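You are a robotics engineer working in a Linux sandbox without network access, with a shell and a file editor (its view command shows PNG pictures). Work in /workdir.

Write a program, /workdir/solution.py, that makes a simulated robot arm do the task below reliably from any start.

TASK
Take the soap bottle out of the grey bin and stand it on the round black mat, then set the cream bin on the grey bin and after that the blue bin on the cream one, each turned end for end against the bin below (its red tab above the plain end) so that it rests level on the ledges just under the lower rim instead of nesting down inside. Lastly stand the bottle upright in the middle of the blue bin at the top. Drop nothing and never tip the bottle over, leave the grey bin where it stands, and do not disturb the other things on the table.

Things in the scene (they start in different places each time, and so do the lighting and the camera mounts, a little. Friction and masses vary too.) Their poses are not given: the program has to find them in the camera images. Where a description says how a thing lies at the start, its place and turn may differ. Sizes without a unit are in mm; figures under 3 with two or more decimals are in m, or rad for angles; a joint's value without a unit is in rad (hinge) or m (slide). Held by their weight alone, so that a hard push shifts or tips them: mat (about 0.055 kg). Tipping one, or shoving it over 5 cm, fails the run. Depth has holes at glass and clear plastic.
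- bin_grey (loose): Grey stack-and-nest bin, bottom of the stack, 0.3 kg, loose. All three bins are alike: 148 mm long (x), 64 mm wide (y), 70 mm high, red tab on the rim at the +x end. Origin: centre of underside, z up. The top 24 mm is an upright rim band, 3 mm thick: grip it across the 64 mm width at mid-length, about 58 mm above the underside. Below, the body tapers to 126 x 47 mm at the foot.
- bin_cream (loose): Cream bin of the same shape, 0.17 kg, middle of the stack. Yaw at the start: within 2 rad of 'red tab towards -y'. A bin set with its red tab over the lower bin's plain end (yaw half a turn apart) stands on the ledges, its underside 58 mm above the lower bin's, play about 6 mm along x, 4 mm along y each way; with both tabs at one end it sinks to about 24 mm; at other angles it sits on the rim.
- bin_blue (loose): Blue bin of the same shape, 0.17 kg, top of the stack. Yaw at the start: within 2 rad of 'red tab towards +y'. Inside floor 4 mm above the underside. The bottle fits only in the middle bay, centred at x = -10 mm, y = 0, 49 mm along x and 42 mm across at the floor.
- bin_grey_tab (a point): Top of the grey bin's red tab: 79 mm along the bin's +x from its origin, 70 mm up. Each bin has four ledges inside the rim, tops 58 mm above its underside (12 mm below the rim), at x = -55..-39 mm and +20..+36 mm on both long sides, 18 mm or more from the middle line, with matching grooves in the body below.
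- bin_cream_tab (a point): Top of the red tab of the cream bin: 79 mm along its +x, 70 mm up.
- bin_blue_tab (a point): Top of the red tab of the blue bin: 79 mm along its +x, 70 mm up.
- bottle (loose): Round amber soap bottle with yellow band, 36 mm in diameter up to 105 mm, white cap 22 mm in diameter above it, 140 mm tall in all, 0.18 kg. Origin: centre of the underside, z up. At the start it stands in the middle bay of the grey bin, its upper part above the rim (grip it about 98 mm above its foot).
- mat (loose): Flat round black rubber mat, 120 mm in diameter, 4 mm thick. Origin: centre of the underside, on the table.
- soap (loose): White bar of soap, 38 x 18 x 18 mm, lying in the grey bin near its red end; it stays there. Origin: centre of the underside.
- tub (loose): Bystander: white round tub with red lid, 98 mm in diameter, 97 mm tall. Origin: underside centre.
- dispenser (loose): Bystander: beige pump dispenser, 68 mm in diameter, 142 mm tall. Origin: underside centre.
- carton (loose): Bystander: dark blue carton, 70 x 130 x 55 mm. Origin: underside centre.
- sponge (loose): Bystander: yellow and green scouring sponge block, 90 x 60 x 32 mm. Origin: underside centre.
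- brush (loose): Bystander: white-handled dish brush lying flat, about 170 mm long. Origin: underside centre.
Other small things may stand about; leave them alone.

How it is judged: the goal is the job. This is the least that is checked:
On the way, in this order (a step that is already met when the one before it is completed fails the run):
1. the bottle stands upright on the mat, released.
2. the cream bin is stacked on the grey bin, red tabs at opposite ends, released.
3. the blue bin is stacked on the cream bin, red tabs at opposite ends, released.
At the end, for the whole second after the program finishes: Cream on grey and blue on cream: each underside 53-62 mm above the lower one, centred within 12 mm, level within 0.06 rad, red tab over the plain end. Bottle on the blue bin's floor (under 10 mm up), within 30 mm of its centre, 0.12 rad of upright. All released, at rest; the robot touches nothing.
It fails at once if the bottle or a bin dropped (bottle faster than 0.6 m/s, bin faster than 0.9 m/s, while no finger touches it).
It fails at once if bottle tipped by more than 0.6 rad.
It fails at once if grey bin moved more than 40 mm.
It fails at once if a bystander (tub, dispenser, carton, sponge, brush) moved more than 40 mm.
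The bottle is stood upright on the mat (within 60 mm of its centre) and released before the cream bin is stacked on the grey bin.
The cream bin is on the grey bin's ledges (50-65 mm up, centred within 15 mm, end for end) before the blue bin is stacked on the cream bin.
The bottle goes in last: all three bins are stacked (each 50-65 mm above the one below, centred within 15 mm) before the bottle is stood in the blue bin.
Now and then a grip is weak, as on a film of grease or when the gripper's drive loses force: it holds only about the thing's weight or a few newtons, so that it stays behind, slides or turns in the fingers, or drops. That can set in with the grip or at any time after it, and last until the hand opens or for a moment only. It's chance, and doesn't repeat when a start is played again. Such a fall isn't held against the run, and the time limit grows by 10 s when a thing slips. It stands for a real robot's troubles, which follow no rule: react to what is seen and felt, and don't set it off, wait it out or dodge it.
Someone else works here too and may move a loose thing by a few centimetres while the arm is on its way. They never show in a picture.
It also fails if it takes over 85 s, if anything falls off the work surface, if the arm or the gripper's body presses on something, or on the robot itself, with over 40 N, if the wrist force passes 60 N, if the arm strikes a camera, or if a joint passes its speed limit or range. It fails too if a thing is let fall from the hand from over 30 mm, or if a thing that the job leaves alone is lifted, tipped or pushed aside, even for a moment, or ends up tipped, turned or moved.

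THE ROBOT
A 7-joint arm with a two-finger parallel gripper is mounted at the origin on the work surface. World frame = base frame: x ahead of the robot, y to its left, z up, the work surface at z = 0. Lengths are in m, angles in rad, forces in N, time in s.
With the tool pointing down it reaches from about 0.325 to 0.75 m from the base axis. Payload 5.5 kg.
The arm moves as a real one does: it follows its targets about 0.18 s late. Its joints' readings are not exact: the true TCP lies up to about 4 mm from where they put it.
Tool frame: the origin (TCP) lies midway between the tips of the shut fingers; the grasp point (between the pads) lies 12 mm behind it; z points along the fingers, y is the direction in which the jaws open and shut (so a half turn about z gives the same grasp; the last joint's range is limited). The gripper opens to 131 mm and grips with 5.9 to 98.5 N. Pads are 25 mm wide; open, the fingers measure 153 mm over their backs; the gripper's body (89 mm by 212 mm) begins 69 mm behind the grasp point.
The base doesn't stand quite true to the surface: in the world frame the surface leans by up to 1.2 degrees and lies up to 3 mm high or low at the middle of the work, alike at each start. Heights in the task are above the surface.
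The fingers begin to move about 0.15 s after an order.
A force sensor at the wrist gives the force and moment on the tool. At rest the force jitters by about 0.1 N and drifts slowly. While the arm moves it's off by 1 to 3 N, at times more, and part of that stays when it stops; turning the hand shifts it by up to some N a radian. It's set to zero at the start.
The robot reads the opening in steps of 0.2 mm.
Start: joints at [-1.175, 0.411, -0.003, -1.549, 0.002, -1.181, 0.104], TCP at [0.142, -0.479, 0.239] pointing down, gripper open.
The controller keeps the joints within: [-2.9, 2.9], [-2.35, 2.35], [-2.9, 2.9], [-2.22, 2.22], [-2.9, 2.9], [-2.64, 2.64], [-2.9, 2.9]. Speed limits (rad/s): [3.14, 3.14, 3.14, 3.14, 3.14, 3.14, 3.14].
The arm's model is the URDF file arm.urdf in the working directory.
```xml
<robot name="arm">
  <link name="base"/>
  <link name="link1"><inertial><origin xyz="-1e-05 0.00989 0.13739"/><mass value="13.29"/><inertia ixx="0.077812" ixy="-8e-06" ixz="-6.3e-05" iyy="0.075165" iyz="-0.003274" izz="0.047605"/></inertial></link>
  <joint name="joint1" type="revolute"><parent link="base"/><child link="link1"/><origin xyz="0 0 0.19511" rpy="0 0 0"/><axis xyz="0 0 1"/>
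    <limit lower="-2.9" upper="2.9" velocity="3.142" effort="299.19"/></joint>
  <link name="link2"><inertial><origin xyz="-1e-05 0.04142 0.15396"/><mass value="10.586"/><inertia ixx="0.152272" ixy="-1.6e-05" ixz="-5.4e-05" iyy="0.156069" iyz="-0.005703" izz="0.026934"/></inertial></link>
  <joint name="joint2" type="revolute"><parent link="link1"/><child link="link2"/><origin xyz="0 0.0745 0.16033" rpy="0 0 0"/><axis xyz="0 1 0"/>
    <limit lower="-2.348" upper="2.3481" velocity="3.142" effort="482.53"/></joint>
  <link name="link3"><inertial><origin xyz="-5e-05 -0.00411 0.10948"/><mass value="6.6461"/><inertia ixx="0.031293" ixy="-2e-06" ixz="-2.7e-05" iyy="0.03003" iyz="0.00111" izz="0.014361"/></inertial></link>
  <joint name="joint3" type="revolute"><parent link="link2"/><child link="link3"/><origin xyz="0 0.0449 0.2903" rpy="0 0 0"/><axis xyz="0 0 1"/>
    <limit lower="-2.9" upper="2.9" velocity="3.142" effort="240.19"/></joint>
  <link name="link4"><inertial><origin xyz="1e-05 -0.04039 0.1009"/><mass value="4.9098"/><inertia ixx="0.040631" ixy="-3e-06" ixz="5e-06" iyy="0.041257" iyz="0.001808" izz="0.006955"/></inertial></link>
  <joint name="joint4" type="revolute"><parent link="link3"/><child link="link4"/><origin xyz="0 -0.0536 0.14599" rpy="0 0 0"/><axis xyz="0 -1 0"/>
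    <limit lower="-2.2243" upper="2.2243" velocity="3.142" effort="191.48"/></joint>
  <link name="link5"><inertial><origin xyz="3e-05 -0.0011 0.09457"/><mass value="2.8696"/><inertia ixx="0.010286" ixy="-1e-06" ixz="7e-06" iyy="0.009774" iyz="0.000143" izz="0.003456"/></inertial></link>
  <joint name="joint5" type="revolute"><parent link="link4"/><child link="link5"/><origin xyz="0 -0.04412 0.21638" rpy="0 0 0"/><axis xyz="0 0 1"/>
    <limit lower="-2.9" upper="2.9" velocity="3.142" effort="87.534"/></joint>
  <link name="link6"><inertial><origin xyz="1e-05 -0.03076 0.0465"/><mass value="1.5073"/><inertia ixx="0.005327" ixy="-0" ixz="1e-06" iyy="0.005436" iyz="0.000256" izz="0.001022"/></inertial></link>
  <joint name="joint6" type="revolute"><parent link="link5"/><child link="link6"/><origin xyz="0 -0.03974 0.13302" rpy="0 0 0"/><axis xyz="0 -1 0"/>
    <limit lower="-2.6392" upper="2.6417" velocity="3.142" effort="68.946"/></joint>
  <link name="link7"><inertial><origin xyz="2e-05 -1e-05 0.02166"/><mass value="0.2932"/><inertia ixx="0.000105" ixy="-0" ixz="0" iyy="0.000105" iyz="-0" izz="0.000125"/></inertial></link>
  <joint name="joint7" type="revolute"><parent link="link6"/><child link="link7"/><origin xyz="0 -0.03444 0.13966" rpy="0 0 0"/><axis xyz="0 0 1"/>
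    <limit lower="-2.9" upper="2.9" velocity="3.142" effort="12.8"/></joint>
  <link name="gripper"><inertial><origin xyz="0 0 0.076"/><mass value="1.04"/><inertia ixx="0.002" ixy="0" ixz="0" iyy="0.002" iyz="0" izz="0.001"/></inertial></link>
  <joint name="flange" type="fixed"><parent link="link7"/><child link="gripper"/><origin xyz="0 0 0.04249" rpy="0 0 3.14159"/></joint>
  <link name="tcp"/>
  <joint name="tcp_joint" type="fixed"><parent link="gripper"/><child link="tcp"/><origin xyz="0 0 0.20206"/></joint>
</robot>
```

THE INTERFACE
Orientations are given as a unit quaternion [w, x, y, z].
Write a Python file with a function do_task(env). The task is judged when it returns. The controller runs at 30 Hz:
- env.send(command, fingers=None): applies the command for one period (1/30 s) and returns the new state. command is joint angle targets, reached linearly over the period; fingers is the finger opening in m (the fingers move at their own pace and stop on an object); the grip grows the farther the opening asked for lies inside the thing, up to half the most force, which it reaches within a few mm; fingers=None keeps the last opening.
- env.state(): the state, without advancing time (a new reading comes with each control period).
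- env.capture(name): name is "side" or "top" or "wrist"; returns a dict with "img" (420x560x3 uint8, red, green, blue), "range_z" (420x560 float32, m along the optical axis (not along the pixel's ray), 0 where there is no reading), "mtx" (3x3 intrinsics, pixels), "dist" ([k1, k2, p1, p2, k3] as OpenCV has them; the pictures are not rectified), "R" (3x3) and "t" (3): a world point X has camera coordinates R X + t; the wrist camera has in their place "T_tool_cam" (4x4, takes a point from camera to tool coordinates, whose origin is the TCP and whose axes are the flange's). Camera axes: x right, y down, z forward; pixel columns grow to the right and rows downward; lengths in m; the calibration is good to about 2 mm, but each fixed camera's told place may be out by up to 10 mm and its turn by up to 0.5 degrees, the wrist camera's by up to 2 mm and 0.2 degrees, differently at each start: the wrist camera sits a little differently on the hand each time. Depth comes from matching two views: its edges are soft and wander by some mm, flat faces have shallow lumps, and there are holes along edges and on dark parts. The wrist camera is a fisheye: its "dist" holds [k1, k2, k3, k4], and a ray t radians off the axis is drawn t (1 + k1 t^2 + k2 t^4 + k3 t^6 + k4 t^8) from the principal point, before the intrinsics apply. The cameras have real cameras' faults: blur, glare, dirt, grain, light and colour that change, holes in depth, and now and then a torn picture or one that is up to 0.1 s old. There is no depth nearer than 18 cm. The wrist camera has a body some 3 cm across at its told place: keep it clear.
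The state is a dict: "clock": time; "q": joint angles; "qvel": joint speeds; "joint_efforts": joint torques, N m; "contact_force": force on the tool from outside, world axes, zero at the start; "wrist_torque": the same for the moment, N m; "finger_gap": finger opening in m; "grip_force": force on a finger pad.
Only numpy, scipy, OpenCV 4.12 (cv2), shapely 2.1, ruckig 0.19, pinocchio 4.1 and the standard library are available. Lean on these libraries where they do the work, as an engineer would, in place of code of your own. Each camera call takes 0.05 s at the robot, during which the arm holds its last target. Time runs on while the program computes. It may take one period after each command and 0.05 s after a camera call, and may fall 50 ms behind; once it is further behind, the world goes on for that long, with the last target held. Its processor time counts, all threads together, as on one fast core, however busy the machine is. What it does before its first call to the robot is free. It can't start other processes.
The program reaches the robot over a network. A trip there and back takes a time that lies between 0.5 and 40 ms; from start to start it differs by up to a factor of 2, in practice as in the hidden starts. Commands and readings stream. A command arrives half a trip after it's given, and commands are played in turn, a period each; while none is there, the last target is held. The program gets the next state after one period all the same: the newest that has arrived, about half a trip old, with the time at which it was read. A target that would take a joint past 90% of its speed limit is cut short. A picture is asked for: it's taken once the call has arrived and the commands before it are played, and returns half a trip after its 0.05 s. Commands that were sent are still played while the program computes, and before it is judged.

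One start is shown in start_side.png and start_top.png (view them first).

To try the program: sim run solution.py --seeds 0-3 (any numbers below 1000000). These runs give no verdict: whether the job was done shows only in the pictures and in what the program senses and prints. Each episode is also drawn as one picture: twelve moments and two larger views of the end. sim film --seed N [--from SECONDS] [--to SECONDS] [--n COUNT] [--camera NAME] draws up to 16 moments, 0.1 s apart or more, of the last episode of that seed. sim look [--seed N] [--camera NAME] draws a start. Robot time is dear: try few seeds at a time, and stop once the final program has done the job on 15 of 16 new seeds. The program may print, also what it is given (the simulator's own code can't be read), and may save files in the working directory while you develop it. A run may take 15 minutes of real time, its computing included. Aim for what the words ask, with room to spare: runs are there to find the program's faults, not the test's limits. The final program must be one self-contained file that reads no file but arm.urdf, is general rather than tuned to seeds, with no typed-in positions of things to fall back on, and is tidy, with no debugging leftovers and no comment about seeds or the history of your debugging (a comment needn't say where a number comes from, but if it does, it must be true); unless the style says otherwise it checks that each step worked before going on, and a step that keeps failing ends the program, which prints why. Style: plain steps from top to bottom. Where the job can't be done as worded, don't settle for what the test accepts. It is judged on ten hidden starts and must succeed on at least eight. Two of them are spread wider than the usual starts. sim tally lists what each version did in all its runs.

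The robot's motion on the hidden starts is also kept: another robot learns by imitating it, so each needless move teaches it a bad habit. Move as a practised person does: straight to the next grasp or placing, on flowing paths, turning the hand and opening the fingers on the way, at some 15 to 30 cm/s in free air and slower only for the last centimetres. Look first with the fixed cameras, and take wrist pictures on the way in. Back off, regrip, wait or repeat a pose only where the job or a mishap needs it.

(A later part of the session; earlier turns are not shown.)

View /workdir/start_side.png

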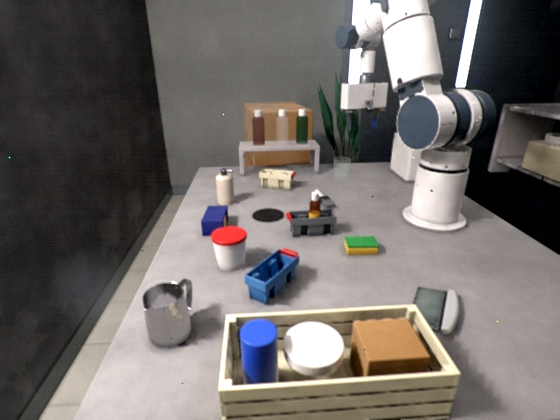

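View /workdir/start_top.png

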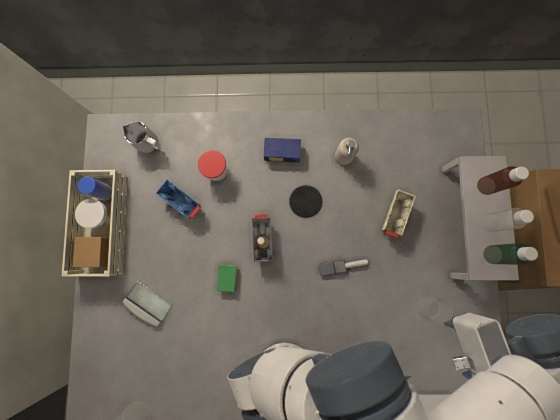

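```bash
cd /workdir; cat > dev/v2.py <<'E'
exec(open('dev/base0.py').read())
np.set_printoptions(precision=4,suppress=True,linewidth=170)
for f,o in(('551','m'),('547','m2')):
    B,log,pics=pickle.load(open(f'data/probe_{f}.pkl','rb'))
    I=[c['img'][...,::-1].copy() for _,c,_,_ in pics]
    for i,p in zip(I,pics): cv2.putText(i,p[0],(5,410),0,.7,(0,255,255),2)
    cv2.imwrite(o+'.png',np.vstack([np.hstack(I[i:i+3]) for i in range(0,12,3)]))
    H=[]
    for tag,c,s,t0 in pics[:-1]:
        r=cv2.fisheye.undistortPoints(UV,c['mtx'],c['dist']);T=fk(s['q'])@c['T_tool_cam']
        z=c['range_z'].ravel();W=(np.c_[r[:,0],np.ones(len(z))]*z[:,None])@T[:3,:3].T+T[:3,3]
        h=cv2.applyColorMap(np.clip((W[:,2].reshape(420,560)+.01)/.16*255,0,255).astype(np.uint8),cv2.COLORMAP_TURBO);h[c['range_z']==0]=0;H.append(h)
        W=W[(z>0)&(abs(W[:,2])<.03)];A=np.c_[W[:,:2]-fk(s['q'])[:2,3],np.ones(len(W))];k=np.ones(len(W),bool)
        for th in(.01,.005,.003,.003):
            p=np.linalg.lstsq(A[k],W[k,2],rcond=None)[0];e=A@p-W[:,2];k=abs(e)<th
        qc=[q for q,st in log if st['clock']<=t0][-1]
        print(tag,'dt %.3f'%(s['clock']-t0),fk(s['q'])[:3,3],'plane',(p*1000).round(1),'dq',((s['q']-qc)*1000).round(1),s['contact_force'].round(1),s['finger_gap'],round(s['grip_force'],1))
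    cv2.imwrite('m3.png',np.vstack([np.hstack((H+[H[0]*0])[i:i+3]) for i in range(0,12,3)]))
for q,s in log[::3]:
    if 17<s['clock']<29: print('%.2f'%s['clock'],fk(q)[:3,3],fk(s['q'])[:3,3],s['contact_force'].round(2),s['wrist_torque'].round(2),s['finger_gap'],round(s['grip_force'],1))
E
python3 dev/v2.py
```

View /workdir/m.png

View /workdir/m2.png

View /workdir/m3.png

```text
grey_hi dt 0.083 [0.5515 0.0624 0.2   ] plane [9.8 3.3 4. ] dq [-0.1 -0.1  0.5 -0.1 -0.6  0.  -0. ] [-0.1  3.5  0.4] 0.094956 0.0
grey_lo dt 0.083 [0.5519 0.0629 0.1508] plane [10.   3.4  4. ] dq [ 0.1 -0.9  0.6  1.2 -0.1 -1.  -0. ] [-0.2  3.7  0. ] 0.094956 0.0
blue_hi dt 0.083 [ 0.3531 -0.2491  0.2008] plane [ 7.7  4.2 -0.9] dq [ 0.5 -1.8 -1.2  0.1  0.5 -0.1 -0.1] [-0.4 -0.3  0.4] 0.094956 0.0
blue_lo dt 0.083 [ 0.3532 -0.2496  0.1109] plane [ 8.7  4.4 -0.5] dq [-0.2 -1.6 -0.8  0.7 -0.2 -0.8  0.5] [-0.5 -0.3  0.3] 0.094956 0.0
cream_hi dt 0.092 [0.4438 0.3249 0.1999] plane [12.8  7.9  5.4] dq [-0.1 -0.1  1.2 -0.1  0.2  0.   0. ] [0.7 1.3 0.1] 0.094956 0.0
cream_lo dt 0.083 [0.4448 0.3247 0.1112] plane [12.3  8.3  5.5] dq [ 0.1 -1.4 -0.1  1.4 -0.4 -1.1 -0. ] [0.7 1.8 0.1] 0.094956 0.0
at dt 0.083 [0.4444 0.3243 0.0463] plane [10.6  9.2  5.7] dq [ 0.1 -0.4  0.   0.1 -0.9 -0.1 -0. ] [0.7 1.2 0. ] 0.094956 0.0
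grip dt 0.083 [0.4441 0.3244 0.046 ] plane [11.   9.2  5.8] dq [ 0.1 -0.   0.  -0.1 -0.1  0.  -0.1] [0.7 1.3 0.3] 0.063883 49.0
held dt 0.083 [0.4434 0.3243 0.2092] plane [13.   8.1  5.6] dq [ 0.1  0.8 -0.4 -1.   1.8  0.5 -0.7] [ 0.7  1.2 -1.9] 0.063883 49.0
peek_hi dt 0.083 [ 0.3261 -0.2261  0.21  ] plane [ 8.5  4.  -0.7] dq [ 0.3 -0.1 -0.1 -0.1 -0.3  0.1  0. ] [-0.3 -0.3 -1.5] 0.063883 49.0
peek_lo dt 0.083 [ 0.3269 -0.2266  0.1511] plane [ 8.7  4.3 -0.8] dq [ 0.2 -1.4  0.1  1.9 -0.8 -1.6 -0.1] [-0.3 -0.2 -1.7] 0.063883 49.0
grey_hi dt 0.075 [ 0.5475 -0.0473  0.2   ] plane [11.4  2.3  2. ] dq [-0.2 -0.1  0.5 -0.1 -0.4  0.  -0. ] [-0.8  1.1  0.2] 0.094956 0.0
grey_lo dt 0.075 [ 0.5481 -0.0471  0.1508] plane [11.5  2.7  2. ] dq [ 0.1 -0.9  0.6  1.2 -0.7 -1.   0. ] [-0.9  0.9  0.1] 0.094956 0.0
blue_hi dt 0.075 [0.5289 0.4123 0.2   ] plane [14.   4.   6.3] dq [-0.2 -0.3  0.3 -0.2  0.5  0.  -0. ] [-0.1  0.6 -0.1] 0.094956 0.0
blue_lo dt 0.075 [0.5295 0.4124 0.1112] plane [12.5  5.3  6.5] dq [-0.  -1.1 -0.3  1.3  0.2 -1.   0.2] [-0.4  0.6  0.1] 0.094956 0.0
cream_hi dt 0.075 [ 0.4952 -0.393   0.2   ] plane [ 5.8  0.4 -0.9] dq [ 0.1 -0.1  0.1 -0.  -0.1 -0.   0. ] [0.2 0.7 0. ] 0.094956 0.0
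cream_lo dt 0.075 [ 0.4958 -0.3933  0.1111] plane [ 5.5  0.5 -0.8] dq [ 0.  -1.2  0.4  1.3 -0.4 -1.  -0.2] [-0.2  0.8 -0.1] 0.094956 0.0
at dt 0.075 [ 0.4954 -0.3931  0.0462] plane [ 5.4  0.7 -0.5] dq [ 0.  -0.4  0.6  0.1 -0.8 -0.1  0. ] [-0.2  1.   0.3] 0.094956 0.0
grip dt 0.075 [ 0.4954 -0.3928  0.0459] plane [ 5.5  0.7 -0.4] dq [ 0.  -0.   0.6  0.  -0.  -0.   0. ] [-0.3  0.6 -0. ] 0.063883 49.2
held dt 0.083 [ 0.4947 -0.3929  0.2093] plane [ 5.9 -0.1 -0.7] dq [ 0.1  0.7 -0.7 -0.8  0.8  0.4 -0.4] [-0.5  0.6 -1.2] 0.063883 49.2
peek_hi dt 0.083 [0.4977 0.3958 0.21  ] plane [13.6  4.6  5.8] dq [-0.1 -0.1  0.2 -0.1 -0.1  0.   0. ] [-0.3  0.4 -1.4] 0.063883 49.2
peek_lo dt 0.083 [0.4981 0.3962 0.151 ] plane [13.5  4.7  5.7] dq [ 0.  -0.8  0.3  1.4 -0.3 -1.1  0.1] [-0.2  0.3 -1.6] 0.063883 49.2
17.10 [ 0.4958 -0.376   0.2   ] [ 0.4963 -0.3625  0.1999] [ 0.29  2.06 -0.05] [-0.01  0.    0.  ] 0.094956 0.0
17.20 [ 0.4956 -0.3811  0.2   ] [ 0.4959 -0.37    0.1999] [-0.81  0.48 -0.28] [-0.01 -0.   -0.  ] 0.094956 0.0
17.30 [ 0.4955 -0.3851  0.2   ] [ 0.4956 -0.3762  0.1999] [-0.26  0.73  0.45] [ 0.    0.   -0.01] 0.094956 0.0
17.40 [ 0.4953 -0.3882  0.2   ] [ 0.4954 -0.3812  0.1999] [-0.3   0.86  0.16] [-0.01 -0.01 -0.  ] 0.094956 0.0
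17.50 [ 0.4952 -0.3904  0.2   ] [ 0.4952 -0.3852  0.2   ] [ 0.11  0.31 -0.5 ] [-0.02 -0.01  0.  ] 0.094956 0.0
17.60 [ 0.4952 -0.3918  0.2   ] [ 0.4951 -0.3882  0.2   ] [0.36 0.45 0.65] [-0.02 -0.    0.01] 0.094956 0.0
17.70 [ 0.4951 -0.3926  0.2   ] [ 0.495  -0.3903  0.2   ] [-0.16  0.36 -0.28] [-0.01 -0.01 -0.  ] 0.094956 0.0
17.80 [ 0.4951 -0.393   0.2   ] [ 0.495  -0.3918  0.2   ] [-0.32  0.35  0.28] [-0.    0.   -0.01] 0.094956 0.0
17.90 [ 0.4951 -0.393   0.2   ] [ 0.4949 -0.3926  0.2001] [-0.64  0.65  0.21] [-0.   -0.   -0.01] 0.094956 0.0
18.00 [ 0.4951 -0.393   0.2   ] [ 0.4949 -0.393   0.2001] [-0.24  0.59  0.16] [ 0.   -0.01 -0.01] 0.094956 0.0
18.10 [ 0.4951 -0.393   0.2   ] [ 0.4949 -0.3931  0.2001] [-0.28  0.89  0.12] [ 0.01 -0.   -0.  ] 0.094956 0.0
18.20 [ 0.4951 -0.393   0.2   ] [ 0.4949 -0.3932  0.2001] [-0.4   0.68  0.3 ] [-0.    0.01 -0.01] 0.094956 0.0
18.38 [ 0.4951 -0.393   0.1999] [ 0.4952 -0.3929  0.2   ] [-0.1   0.89  0.15] [ 0.01 -0.01  0.  ] 0.094956 0.0
18.48 [ 0.4951 -0.393   0.1948] [ 0.4952 -0.3929  0.2   ] [-0.4   1.    0.03] [ 0.    0.02 -0.01] 0.094956 0.0
18.57 [ 0.4951 -0.393   0.1788] [ 0.4954 -0.393   0.1995] [-0.98  2.05  0.02] [ 0.08  0.08 -0.01] 0.094956 0.0
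18.68 [ 0.4951 -0.393   0.155 ] [ 0.4976 -0.3948  0.1931] [ 0.13 -0.1   2.47] [-0.03 -0.02 -0.01] 0.094956 0.0
18.77 [ 0.4951 -0.393   0.1312] [ 0.4969 -0.394   0.1752] [1.06 2.92 0.79] [0.02 0.02 0.  ] 0.094956 0.0
18.88 [ 0.4951 -0.393   0.1152] [ 0.4965 -0.3938  0.153 ] [-0.09  0.4  -1.17] [-0.    0.01  0.  ] 0.094956 0.0
18.98 [ 0.4951 -0.393   0.1101] [ 0.4958 -0.3931  0.1316] [ 0.3   1.74 -2.22] [ 0.01 -0.01 -0.  ] 0.094956 0.0
19.07 [ 0.4951 -0.393   0.11  ] [ 0.495  -0.3927  0.1175] [-1.09  0.13 -2.09] [ 0.    0.01 -0.01] 0.094956 0.0
19.18 [ 0.4951 -0.393   0.11  ] [ 0.4953 -0.3929  0.1124] [-0.57  1.09 -0.45] [ 0.01  0.   -0.01] 0.094956 0.0
19.27 [ 0.4951 -0.393   0.11  ] [ 0.4959 -0.3934  0.1118] [-0.19  0.3   0.19] [-0.    0.   -0.01] 0.094956 0.0
19.45 [ 0.4951 -0.393   0.11  ] [ 0.4957 -0.3933  0.1111] [0.   0.75 0.25] [ 0.01  0.01 -0.01] 0.094956 0.0
19.55 [ 0.4951 -0.393   0.1093] [ 0.4957 -0.3933  0.1108] [-0.11  0.7   0.2 ] [ 0.   -0.01  0.  ] 0.094956 0.0
19.65 [ 0.4951 -0.393   0.1066] [ 0.4954 -0.3931  0.11  ] [-0.12  0.67  0.06] [-0.    0.02 -0.  ] 0.094956 0.0
19.75 [ 0.4951 -0.393   0.1014] [ 0.4955 -0.3932  0.1087] [-0.5   0.71  0.54] [-0.01 -0.   -0.  ] 0.094956 0.0
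19.85 [ 0.4951 -0.393   0.0938] [ 0.4956 -0.3932  0.1055] [-0.76  0.03  0.35] [-0.01 -0.    0.  ] 0.094956 0.0
19.95 [ 0.4951 -0.393   0.0846] [ 0.4955 -0.3932  0.0999] [ 0.38  0.93 -0.35] [-0.01 -0.01  0.  ] 0.094956 0.0
20.05 [ 0.4951 -0.393   0.0747] [ 0.4954 -0.3931  0.0921] [-0.49  0.59  1.06] [ 0.01  0.   -0.02] 0.094956 0.0
20.15 [ 0.4951 -0.393   0.0651] [ 0.4953 -0.393   0.0829] [ 0.31  0.62 -0.32] [ 0.01 -0.01 -0.01] 0.094956 0.0
20.25 [ 0.4951 -0.393   0.0569] [ 0.4952 -0.3929  0.0732] [0.4  0.84 0.05] [ 0.01 -0.    0.01] 0.094956 0.0
20.35 [ 0.4951 -0.393   0.0509] [ 0.4951 -0.3928  0.0641] [ 0.06 -0.1  -0.11] [ 0.01 -0.01 -0.  ] 0.094956 0.0
20.45 [ 0.4951 -0.393   0.0474] [ 0.495  -0.3928  0.0565] [-0.26  0.67  0.3 ] [ 0.01  0.   -0.01] 0.094956 0.0
20.55 [ 0.4951 -0.393   0.0461] [ 0.4951 -0.3928  0.051 ] [-0.26  0.63 -0.48] [ 0. -0.  0.] 0.094956 0.0
20.65 [ 0.4951 -0.393   0.046 ] [ 0.4951 -0.3929  0.0479] [-0.33  1.18 -0.04] [ 0.    0.   -0.01] 0.094956 0.0
20.75 [ 0.4951 -0.393   0.046 ] [ 0.4953 -0.393   0.0467] [-0.31  0.99  0.1 ] [0.01 0.   0.  ] 0.094956 0.0
20.85 [ 0.4951 -0.393   0.046 ] [ 0.4955 -0.3931  0.0465] [-0.3   0.58  0.15] [-0.   -0.01 -0.  ] 0.094956 0.0
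20.95 [ 0.4951 -0.393   0.046 ] [ 0.4955 -0.3931  0.0464] [-0.16  0.52  0.18] [ 0.01  0.   -0.  ] 0.094956 0.0
21.12 [ 0.4951 -0.393   0.046 ] [ 0.4954 -0.393   0.0461] [-0.4   0.59  0.27] [ 0.01 -0.02  0.  ] 0.094956 0.0
21.23 [ 0.4951 -0.393   0.046 ] [ 0.4953 -0.393   0.0461] [-0.59  0.59  0.26] [-0.01  0.03 -0.01] 0.093219 0.0
21.32 [ 0.4951 -0.393   0.046 ] [ 0.4954 -0.3928  0.046 ] [-0.24  0.83  0.18] [ 0.01  0.   -0.01] 0.075077 0.0
21.43 [ 0.4951 -0.393   0.046 ] [ 0.4954 -0.3927  0.0459] [-0.21  1.04 -0.65] [0.06 0.02 0.01] 0.063883 49.2
21.52 [ 0.4951 -0.393   0.046 ] [ 0.4954 -0.3928  0.0459] [-0.45  0.52 -0.11] [-0.02  0.02  0.  ] 0.063883 49.2
21.62 [ 0.4951 -0.393   0.046 ] [ 0.4954 -0.3928  0.0459] [-0.23  0.76 -0.03] [ 0.01  0.02 -0.  ] 0.063883 49.2
21.73 [ 0.4951 -0.393   0.046 ] [ 0.4954 -0.3928  0.0459] [-0.05  0.79 -0.26] [ 0.03  0.01 -0.01] 0.063883 49.2
21.82 [ 0.4951 -0.393   0.046 ] [ 0.4954 -0.3928  0.0459] [-0.16  0.5   0.05] [0.01 0.02 0.01] 0.063883 49.2
21.93 [ 0.4951 -0.393   0.046 ] [ 0.4954 -0.3928  0.0459] [-0.39  0.73 -0.08] [ 0.02  0.01 -0.  ] 0.063883 49.2
22.02 [ 0.4951 -0.393   0.046 ] [ 0.4954 -0.3928  0.0459] [-0.49  0.49  0.09] [0.   0.01 0.  ] 0.063883 49.2
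22.20 [ 0.4951 -0.393   0.0468] [ 0.4954 -0.3928  0.0459] [-0.46  0.65  0.04] [0.01 0.02 0.01] 0.063883 49.2
22.30 [ 0.4951 -0.393   0.0518] [ 0.4954 -0.3928  0.0459] [-0.04  0.78  0.16] [0.01 0.02 0.01] 0.063883 49.2
22.40 [ 0.4951 -0.393   0.063 ] [ 0.4952 -0.3926  0.0459] [ 0.55 -0.21 -0.56] [-0.07 -0.16 -0.01] 0.063883 49.2
22.50 [ 0.4951 -0.393   0.0804] [ 0.491  -0.3895  0.0479] [-1.52  1.13 -4.4 ] [0.08 0.09 0.01] 0.063883 49.2
22.60 [ 0.4951 -0.393   0.1028] [ 0.4917 -0.3902  0.0614] [ 0.21 -1.08 -2.7 ] [ 0.   -0.05  0.  ] 0.063883 49.2
22.70 [ 0.4951 -0.393   0.128 ] [ 0.4938 -0.3923  0.0822] [-0.06  0.66 -0.6 ] [-0.05 -0.05 -0.01] 0.063883 49.2
22.80 [ 0.4951 -0.393   0.1532] [ 0.4938 -0.3923  0.1044] [-1.52 -0.08 -1.76] [ 0.01 -0.02 -0.02] 0.063883 49.2
22.90 [ 0.4951 -0.393   0.1756] [ 0.4942 -0.3925  0.1289] [-1.   -0.64 -1.58] [ 0.01 -0.03 -0.  ] 0.063883 49.2
23.00 [ 0.4951 -0.393   0.193 ] [ 0.4945 -0.3928  0.1532] [-1.9  -0.4  -0.99] [-0.   -0.03 -0.  ] 0.063883 49.2
23.10 [ 0.4951 -0.393   0.2042] [ 0.4948 -0.393   0.1747] [-0.55  0.09 -0.74] [-0.01 -0.02 -0.01] 0.063883 49.2
23.20 [ 0.4951 -0.393   0.2092] [ 0.4949 -0.393   0.1912] [ 0.43  0.76 -0.5 ] [ 0.   -0.03 -0.01] 0.063883 49.2
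23.30 [ 0.4951 -0.393   0.21  ] [ 0.4949 -0.393   0.2018] [-0.54  0.81 -0.53] [-0.02 -0.03 -0.  ] 0.063883 49.2
23.40 [ 0.4951 -0.393   0.21  ] [ 0.4948 -0.3929  0.2067] [-0.12  1.34 -0.94] [-0.   -0.03 -0.  ] 0.063883 49.2
23.50 [ 0.4951 -0.393   0.21  ] [ 0.4946 -0.3927  0.2081] [-0.63  0.45 -0.9 ] [ 0.02 -0.03  0.  ] 0.063883 49.2
23.60 [ 0.4951 -0.393   0.21  ] [ 0.4946 -0.3927  0.2087] [-0.44  0.57 -1.22] [-0.01 -0.02 -0.  ] 0.063883 49.2
23.78 [ 0.4951 -0.393   0.21  ] [ 0.4947 -0.393   0.2095] [-0.3   0.57 -1.06] [ 0.01 -0.02 -0.01] 0.063883 49.2
23.88 [ 0.4951 -0.3929  0.21  ] [ 0.4947 -0.3932  0.2098] [-0.17  0.52 -1.21] [-0.   -0.03 -0.  ] 0.063883 49.2
23.98 [ 0.4951 -0.3924  0.21  ] [ 0.4947 -0.3932  0.2099] [-0.59  0.48 -1.24] [ 0.01 -0.03  0.01] 0.063883 49.2
24.08 [ 0.4951 -0.3913  0.21  ] [ 0.4948 -0.3932  0.2101] [-0.2   0.6  -1.11] [-0.   -0.03 -0.01] 0.063883 49.2
24.18 [ 0.4951 -0.3896  0.21  ] [ 0.4949 -0.3933  0.2107] [ 0.2   0.94 -1.27] [-0.01 -0.04 -0.01] 0.063883 49.2
24.28 [ 0.4951 -0.387   0.21  ] [ 0.4947 -0.3932  0.2117] [ 0.15  0.04 -1.11] [-0.03 -0.08 -0.01] 0.063883 49.2
24.38 [ 0.4952 -0.3835  0.21  ] [ 0.4938 -0.3914  0.211 ] [-0.76  0.14 -1.43] [-0.05  0.01  0.01] 0.063883 49.2
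24.48 [ 0.4952 -0.3789  0.21  ] [ 0.4942 -0.3877  0.2105] [-0.27  0.57 -0.77] [-0.   -0.04  0.  ] 0.063883 49.2
24.58 [ 0.4952 -0.3732  0.21  ] [ 0.4946 -0.3834  0.2103] [-0.08 -0.08 -1.63] [-0.01 -0.03  0.01] 0.063883 49.2
24.68 [ 0.4952 -0.3663  0.21  ] [ 0.4949 -0.3783  0.2103] [-0.15  0.31 -2.14] [-0.02 -0.02 -0.01] 0.063883 49.2
24.78 [ 0.4952 -0.3582  0.21  ] [ 0.495  -0.3723  0.2102] [ 0.17  0.79 -1.6 ] [-0.02 -0.03 -0.02] 0.063883 49.2
24.88 [ 0.4953 -0.3487  0.21  ] [ 0.4951 -0.3651  0.2102] [-0.16  1.27 -1.48] [-0.02 -0.01 -0.  ] 0.063883 49.2
24.98 [ 0.4953 -0.338   0.21  ] [ 0.4951 -0.3568  0.2102] [-0.35  1.27 -1.55] [-0.02 -0.02 -0.01] 0.063883 49.2
25.08 [ 0.4953 -0.3259  0.21  ] [ 0.4951 -0.3473  0.2103] [-0.52  0.   -2.27] [-0.03 -0.03 -0.  ] 0.063883 49.2
25.18 [ 0.4954 -0.3126  0.21  ] [ 0.4951 -0.3366  0.2103] [ 0.74  1.13 -1.99] [-0.01 -0.03  0.  ] 0.063883 49.2
25.28 [ 0.4954 -0.2979  0.21  ] [ 0.4952 -0.3244  0.2103] [-0.39  0.38 -1.95] [-0.01 -0.03  0.01] 0.063883 49.2
25.38 [ 0.4955 -0.2821  0.21  ] [ 0.4953 -0.3109  0.2104] [-0.96 -0.28 -1.87] [-0.01 -0.03 -0.01] 0.063883 49.2
25.48 [ 0.4955 -0.265   0.21  ] [ 0.4954 -0.2961  0.2104] [-1.36 -0.15 -1.1 ] [-0.02 -0.03  0.  ] 0.063883 49.2
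25.58 [ 0.4956 -0.2468  0.21  ] [ 0.4955 -0.2802  0.2105] [-0.05  0.32 -0.82] [-0.02 -0.02  0.  ] 0.063883 49.2
25.68 [ 0.4957 -0.2275  0.21  ] [ 0.4956 -0.2631  0.2106] [-0.12  0.69 -0.16] [-0.01 -0.03 -0.02] 0.063883 49.2
25.78 [ 0.4957 -0.2072  0.21  ] [ 0.4957 -0.2449  0.2108] [ 0.1   0.73 -1.5 ] [-0.01 -0.02 -0.  ] 0.063883 49.2
25.88 [ 0.4958 -0.186   0.21  ] [ 0.4959 -0.2255  0.2109] [ 1.06  0.28 -2.11] [-0.03 -0.02 -0.01] 0.063883 49.2
25.98 [ 0.4959 -0.1639  0.21  ] [ 0.496  -0.2052  0.211 ] [-0.05 -0.34 -2.16] [-0.01 -0.04 -0.02] 0.063883 49.2
26.08 [ 0.496  -0.1411  0.21  ] [ 0.4962 -0.184   0.2111] [-0.78  0.04  0.01] [-0.02 -0.03 -0.  ] 0.063883 49.2
26.18 [ 0.496  -0.1176  0.21  ] [ 0.4963 -0.1619  0.2112] [-0.91 -0.01 -2.63] [-0.01 -0.03 -0.01] 0.063883 49.2
26.28 [ 0.4961 -0.0936  0.21  ] [ 0.4964 -0.1391  0.2113] [-1.64  0.46 -2.66] [-0.01 -0.01 -0.02] 0.063883 49.2
26.38 [ 0.4962 -0.0692  0.21  ] [ 0.4965 -0.1157  0.2113] [-0.38  0.65 -2.05] [-0.   -0.02 -0.01] 0.063883 49.2
26.48 [ 0.4963 -0.0445  0.21  ] [ 0.4967 -0.0917  0.2114] [ 0.89  0.39 -1.14] [-0.   -0.02 -0.01] 0.063883 49.2
26.58 [ 0.4964 -0.0195  0.21  ] [ 0.4968 -0.0673  0.2115] [ 0.3  -0.25 -3.22] [-0.02 -0.03 -0.01] 0.063883 49.2
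26.68 [0.4964 0.0056 0.21  ] [ 0.4969 -0.0426  0.2115] [ 0.1   1.35 -1.92] [ 0.   -0.03 -0.  ] 0.063883 49.2
26.78 [0.4965 0.0306 0.21  ] [ 0.497  -0.0177  0.2115] [ 0.36 -0.14  0.14] [-0.01 -0.02 -0.  ] 0.063883 49.2
26.88 [0.4966 0.0555 0.21  ] [0.4971 0.0073 0.2115] [ 0.35 -0.14 -2.68] [-0.   -0.07 -0.  ] 0.063883 49.2
26.98 [0.4967 0.0802 0.21  ] [0.4961 0.0321 0.2115] [-1.75  1.04 -3.37] [ 0.01 -0.05 -0.  ] 0.063883 49.2
27.08 [0.4968 0.1045 0.21  ] [0.4962 0.0569 0.2128] [-0.01  2.83 -3.05] [-0.01 -0.04 -0.01] 0.063883 49.2
27.18 [0.4968 0.1283 0.21  ] [0.4969 0.0816 0.2138] [ 0.03  0.54 -2.07] [ 0.01 -0.02 -0.  ] 0.063883 49.2
27.28 [0.4969 0.1515 0.21  ] [0.4968 0.1058 0.2137] [ 0.93  1.51 -3.49] [-0.01 -0.03  0.01] 0.063883 49.2
27.38 [0.497  0.1741 0.21  ] [0.4969 0.1295 0.2136] [-1.34  1.77 -2.08] [-0.   -0.02 -0.  ] 0.063883 49.2
27.48 [0.4971 0.1959 0.21  ] [0.4969 0.1526 0.2136] [ 0.45  0.14 -2.43] [ 0.01 -0.02  0.01] 0.063883 49.2
27.58 [0.4971 0.2168 0.21  ] [0.497  0.1751 0.2136] [-0.43 -0.24 -2.61] [-0.   -0.03 -0.01] 0.063883 49.2
27.68 [0.4972 0.2368 0.21  ] [0.497  0.1968 0.2136] [ 0.23  0.33 -2.23] [ 0.01 -0.02  0.01] 0.063883 49.2
27.78 [0.4973 0.2557 0.21  ] [0.497  0.2176 0.2135] [ 0.37 -0.39 -1.37] [ 0.   -0.02  0.  ] 0.063883 49.2
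27.88 [0.4973 0.2736 0.21  ] [0.497  0.2375 0.2135] [-0.94  0.24 -1.38] [ 0.02 -0.02 -0.  ] 0.063883 49.2
27.98 [0.4974 0.2902 0.21  ] [0.497  0.2564 0.2134] [ 0.73  0.8  -1.54] [ 0.01 -0.02  0.  ] 0.063883 49.2
28.08 [0.4974 0.3057 0.21  ] [0.497  0.2741 0.2134] [-0.69  0.43 -0.85] [ 0.03 -0.01 -0.  ] 0.063883 49.2
28.18 [0.4975 0.3199 0.21  ] [0.497  0.2907 0.2133] [-0.74  0.2  -1.28] [ 0.01 -0.03  0.  ] 0.063883 49.2
28.28 [0.4975 0.3328 0.21  ] [0.497  0.3061 0.2133] [-0.1   0.03 -1.13] [ 0.03 -0.02 -0.01] 0.063883 49.2
28.38 [0.4975 0.3445 0.21  ] [0.497  0.3202 0.2132] [ 0.22  1.11 -0.72] [ 0.03 -0.02 -0.01] 0.063883 49.2
28.48 [0.4976 0.3548 0.21  ] [0.4973 0.3331 0.2128] [ 0.58  2.26 -0.93] [ 0.04 -0.03 -0.01] 0.063883 49.2
28.58 [0.4976 0.3638 0.21  ] [0.4975 0.3445 0.2114] [ 0.36  1.04 -1.77] [ 0.01 -0.03 -0.01] 0.063883 49.2
28.68 [0.4976 0.3715 0.21  ] [0.4976 0.3546 0.2104] [ 1.41  0.65 -1.99] [ 0.01 -0.03  0.  ] 0.063883 49.2
28.78 [0.4977 0.378  0.21  ] [0.4975 0.364  0.21  ] [ 0.45  1.24 -1.37] [ 0.03 -0.03 -0.01] 0.063883 49.2
28.88 [0.4977 0.3833 0.21  ] [0.4976 0.3716 0.2099] [-0.17  1.38 -2.04] [ 0.03 -0.04 -0.  ] 0.063883 49.2
28.98 [0.4977 0.3876 0.21  ] [0.4976 0.378  0.2098] [ 0.34  0.99 -0.84] [ 0.03 -0.04  0.01] 0.063883 49.2
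```

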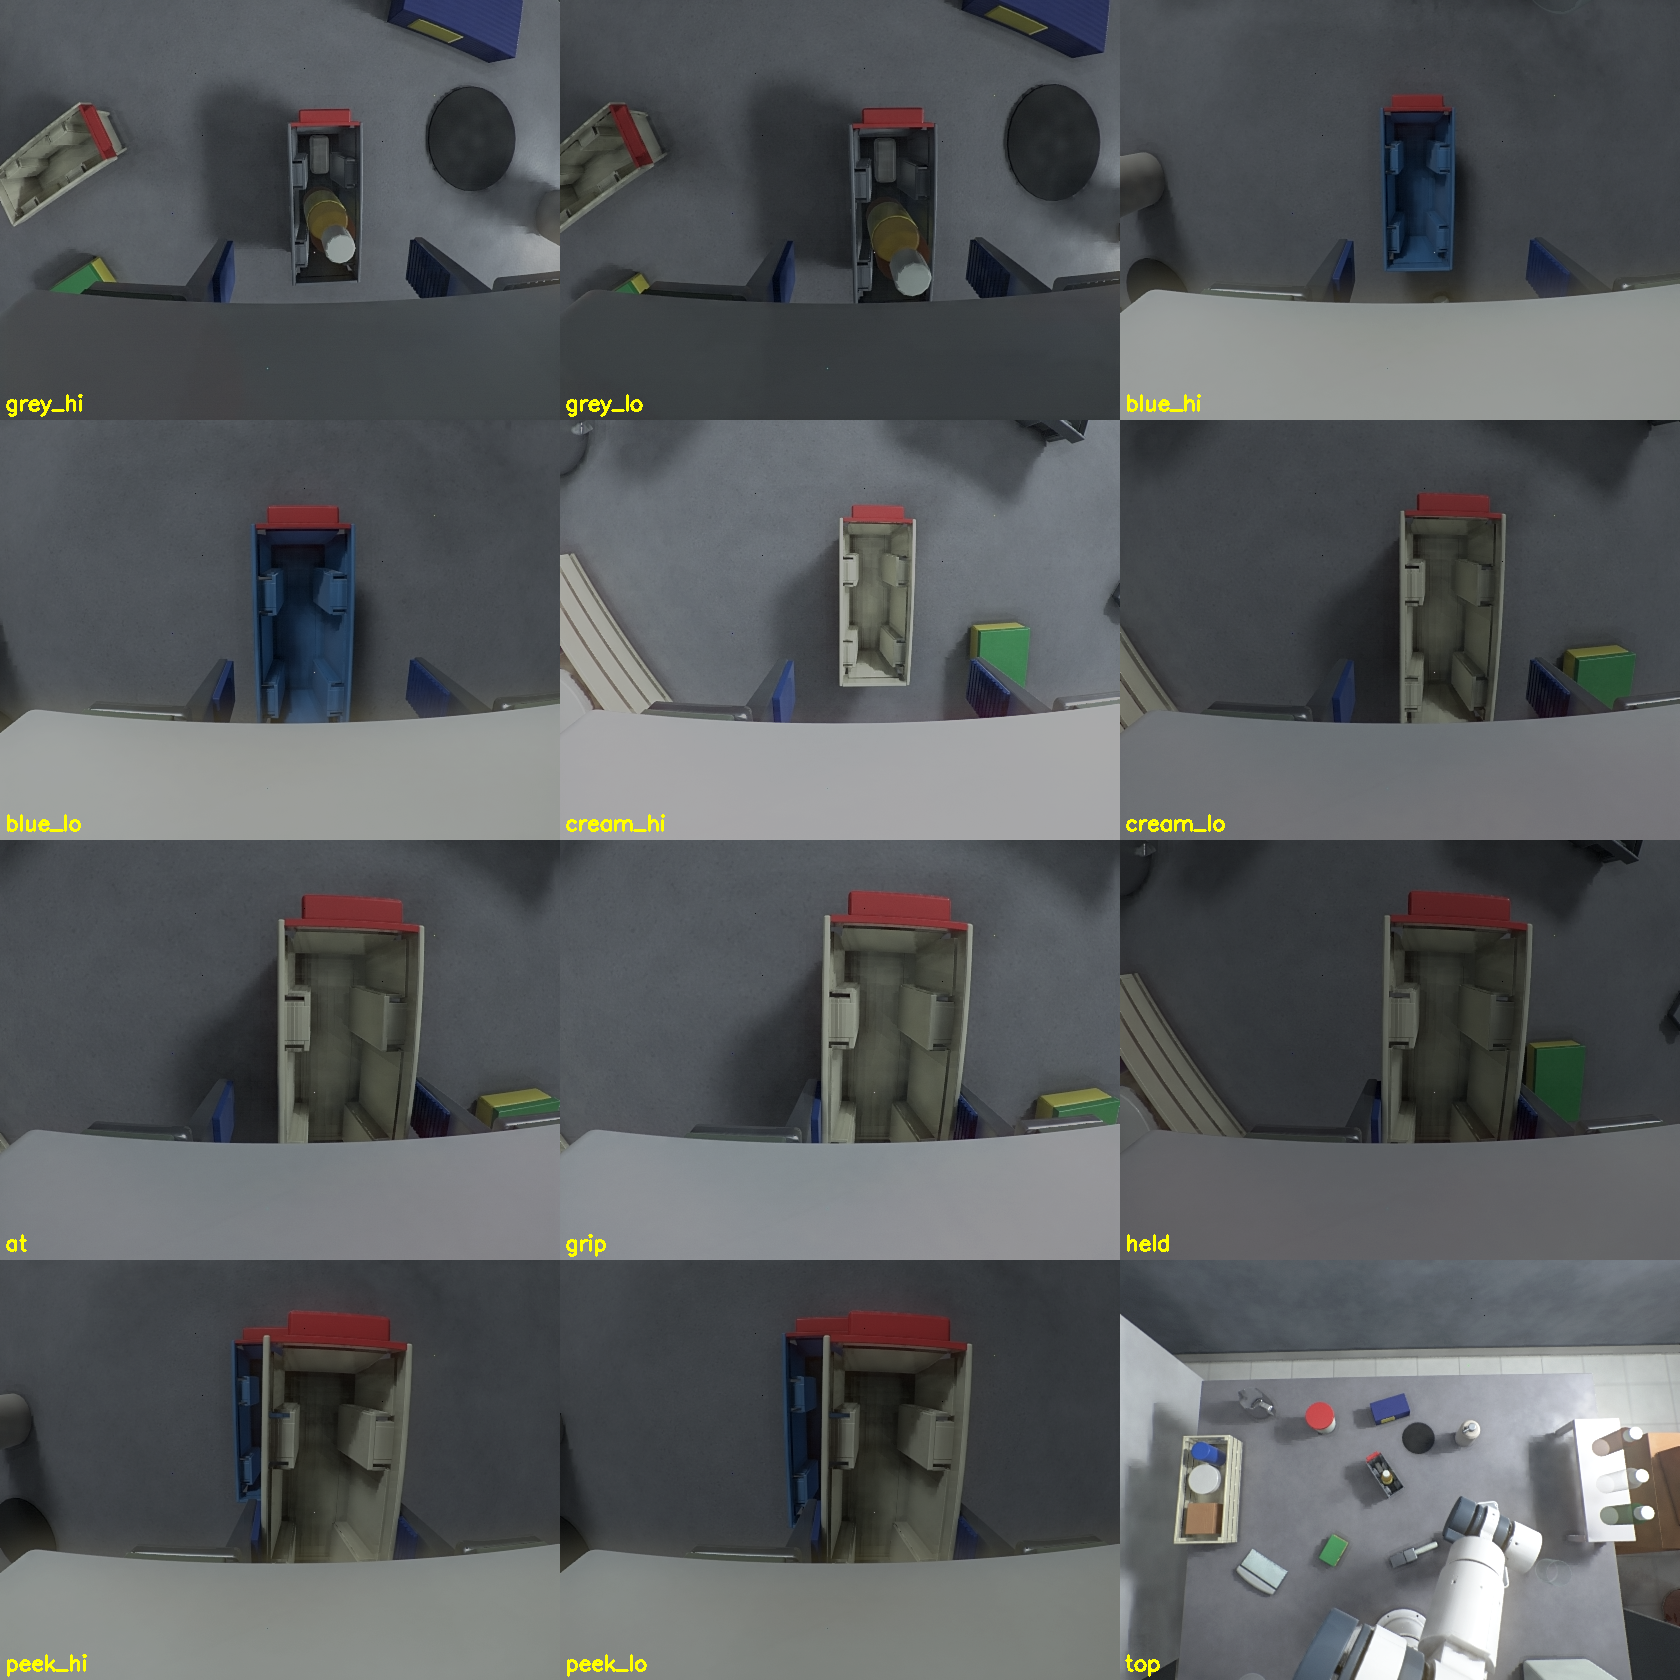

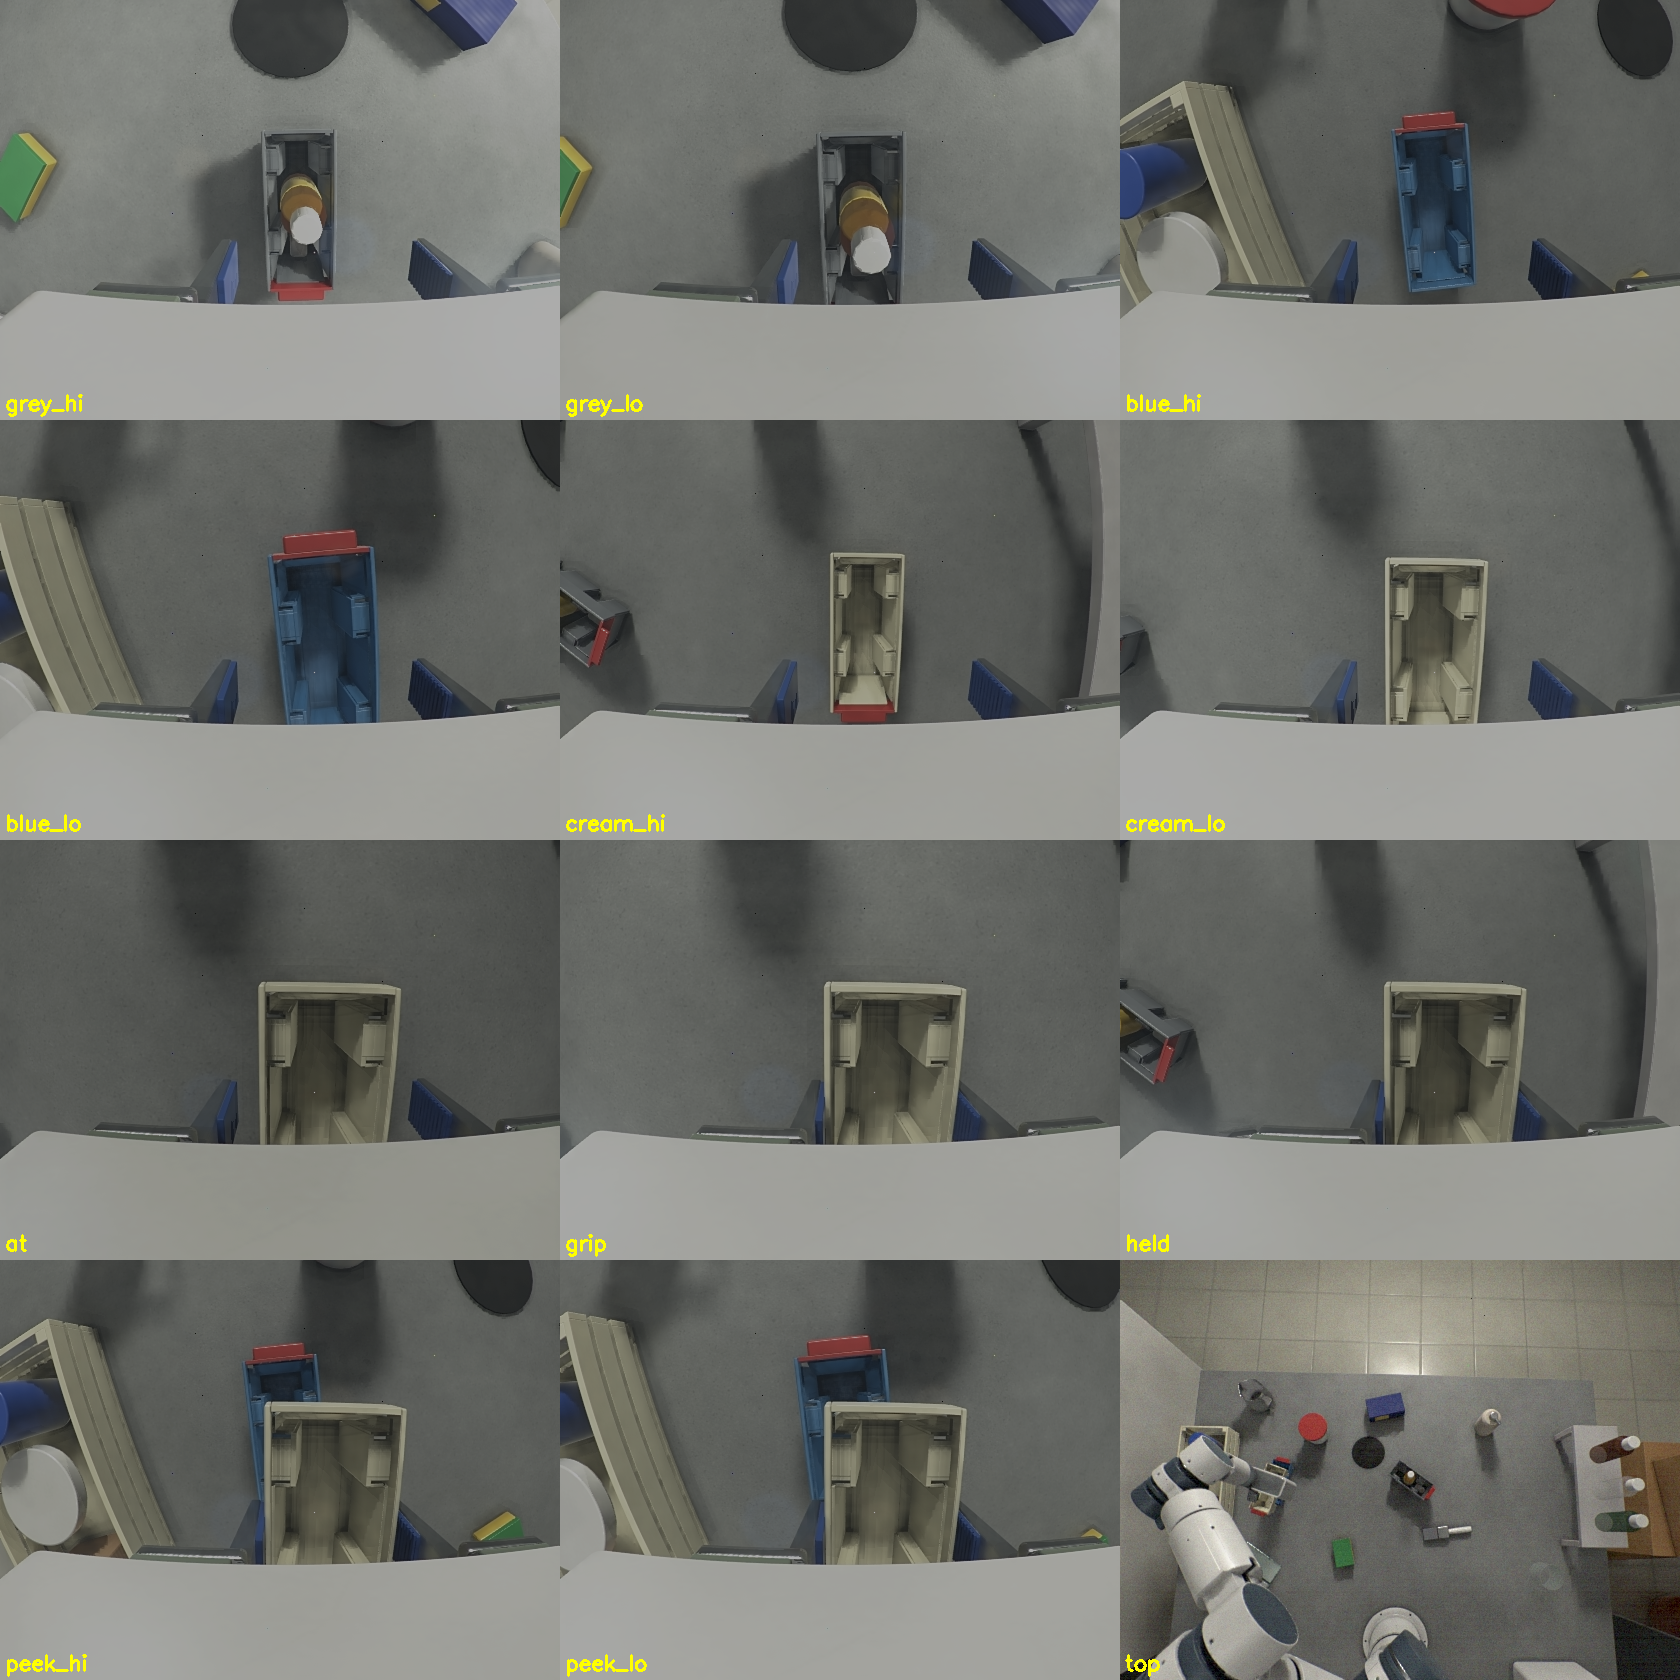

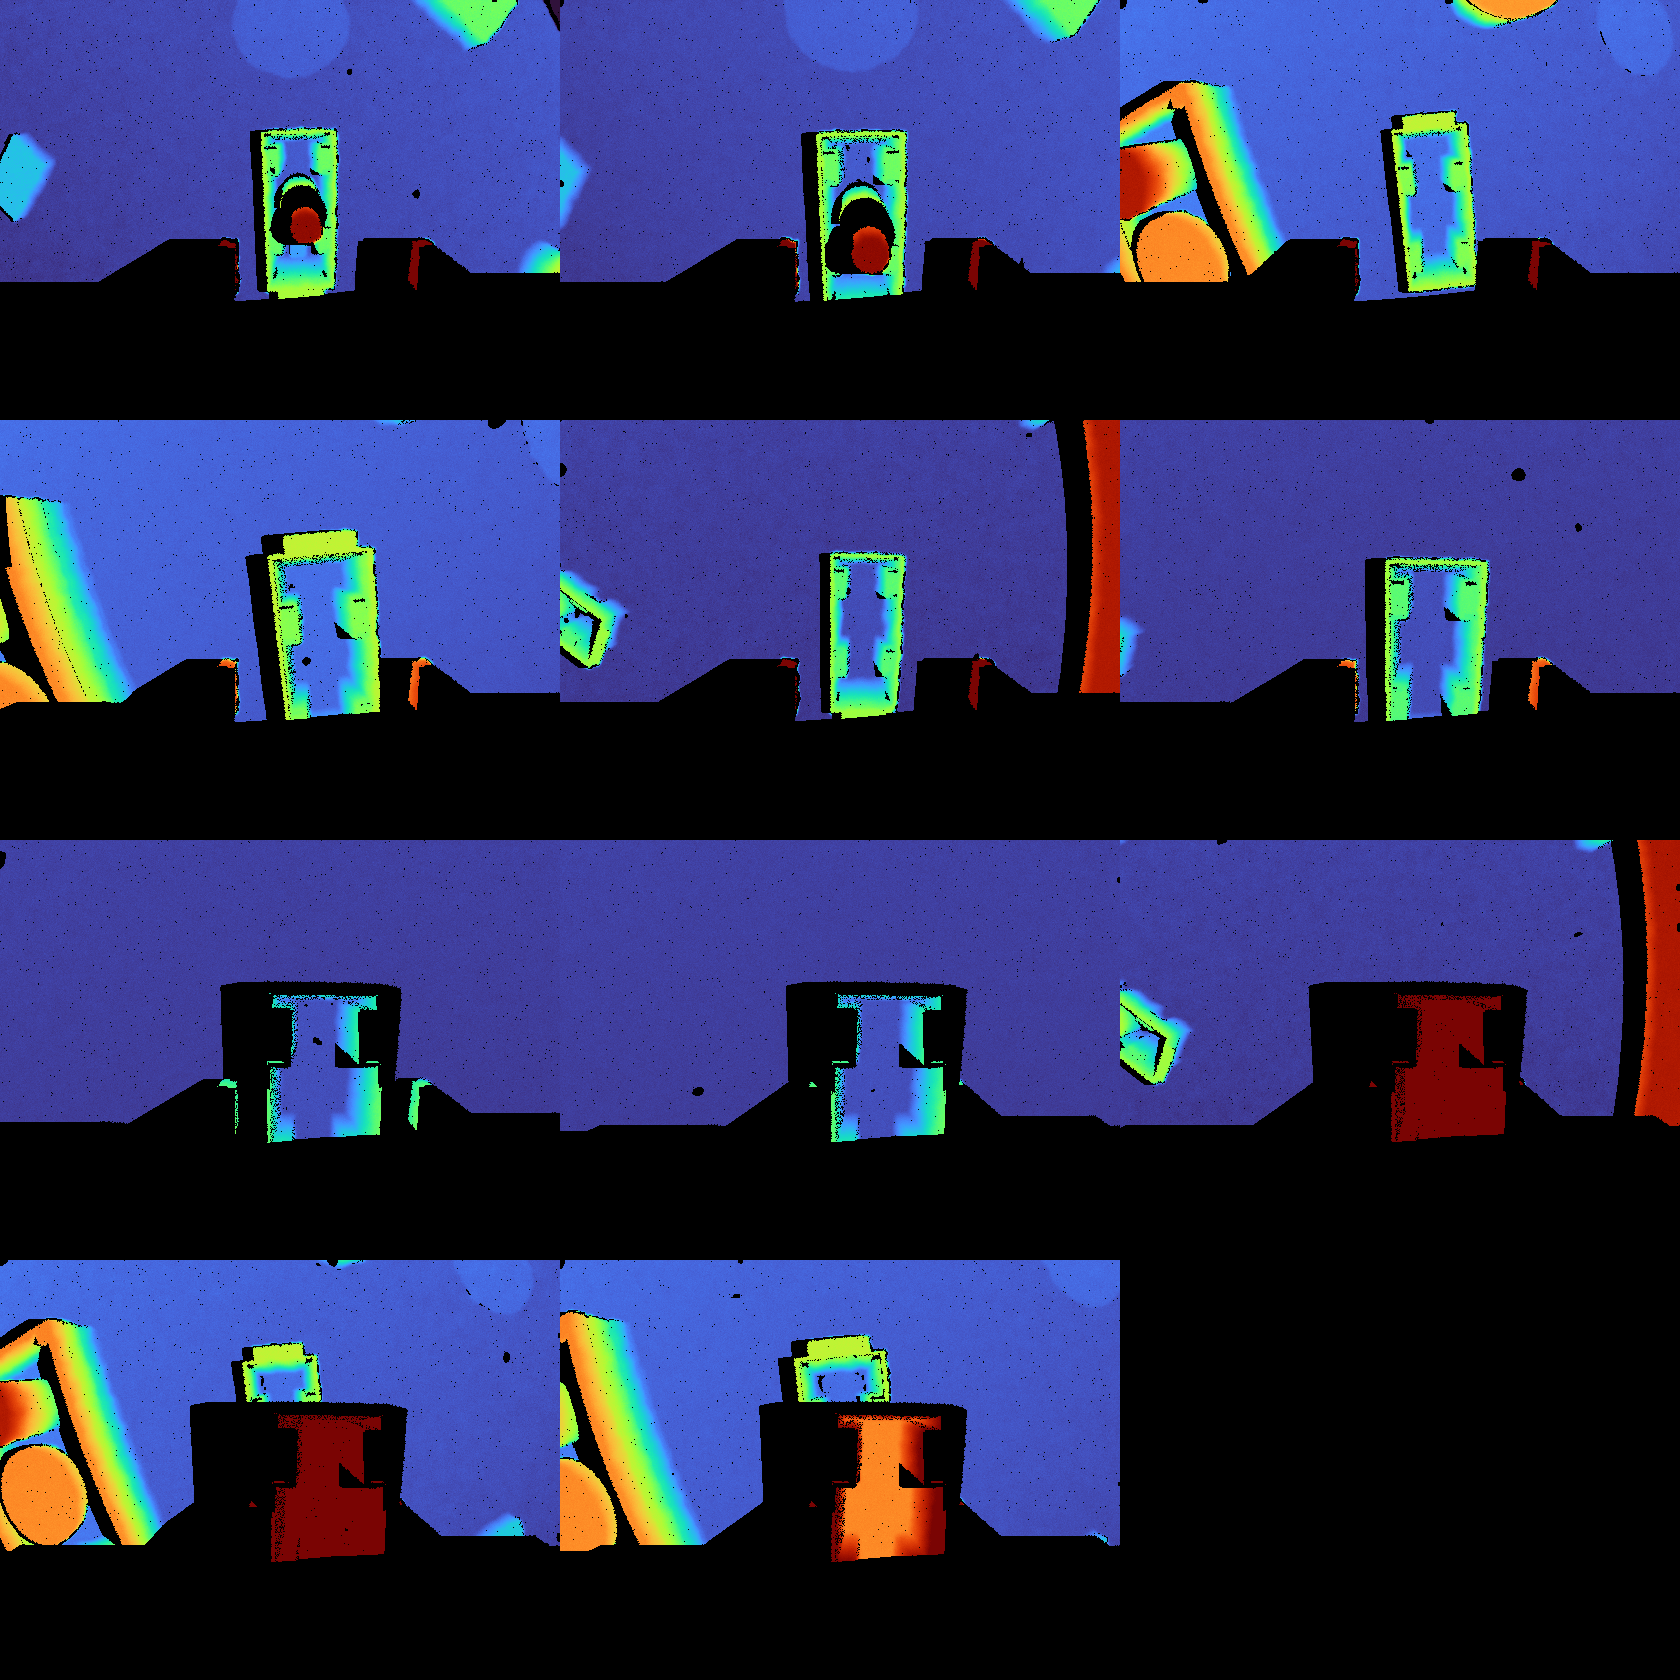

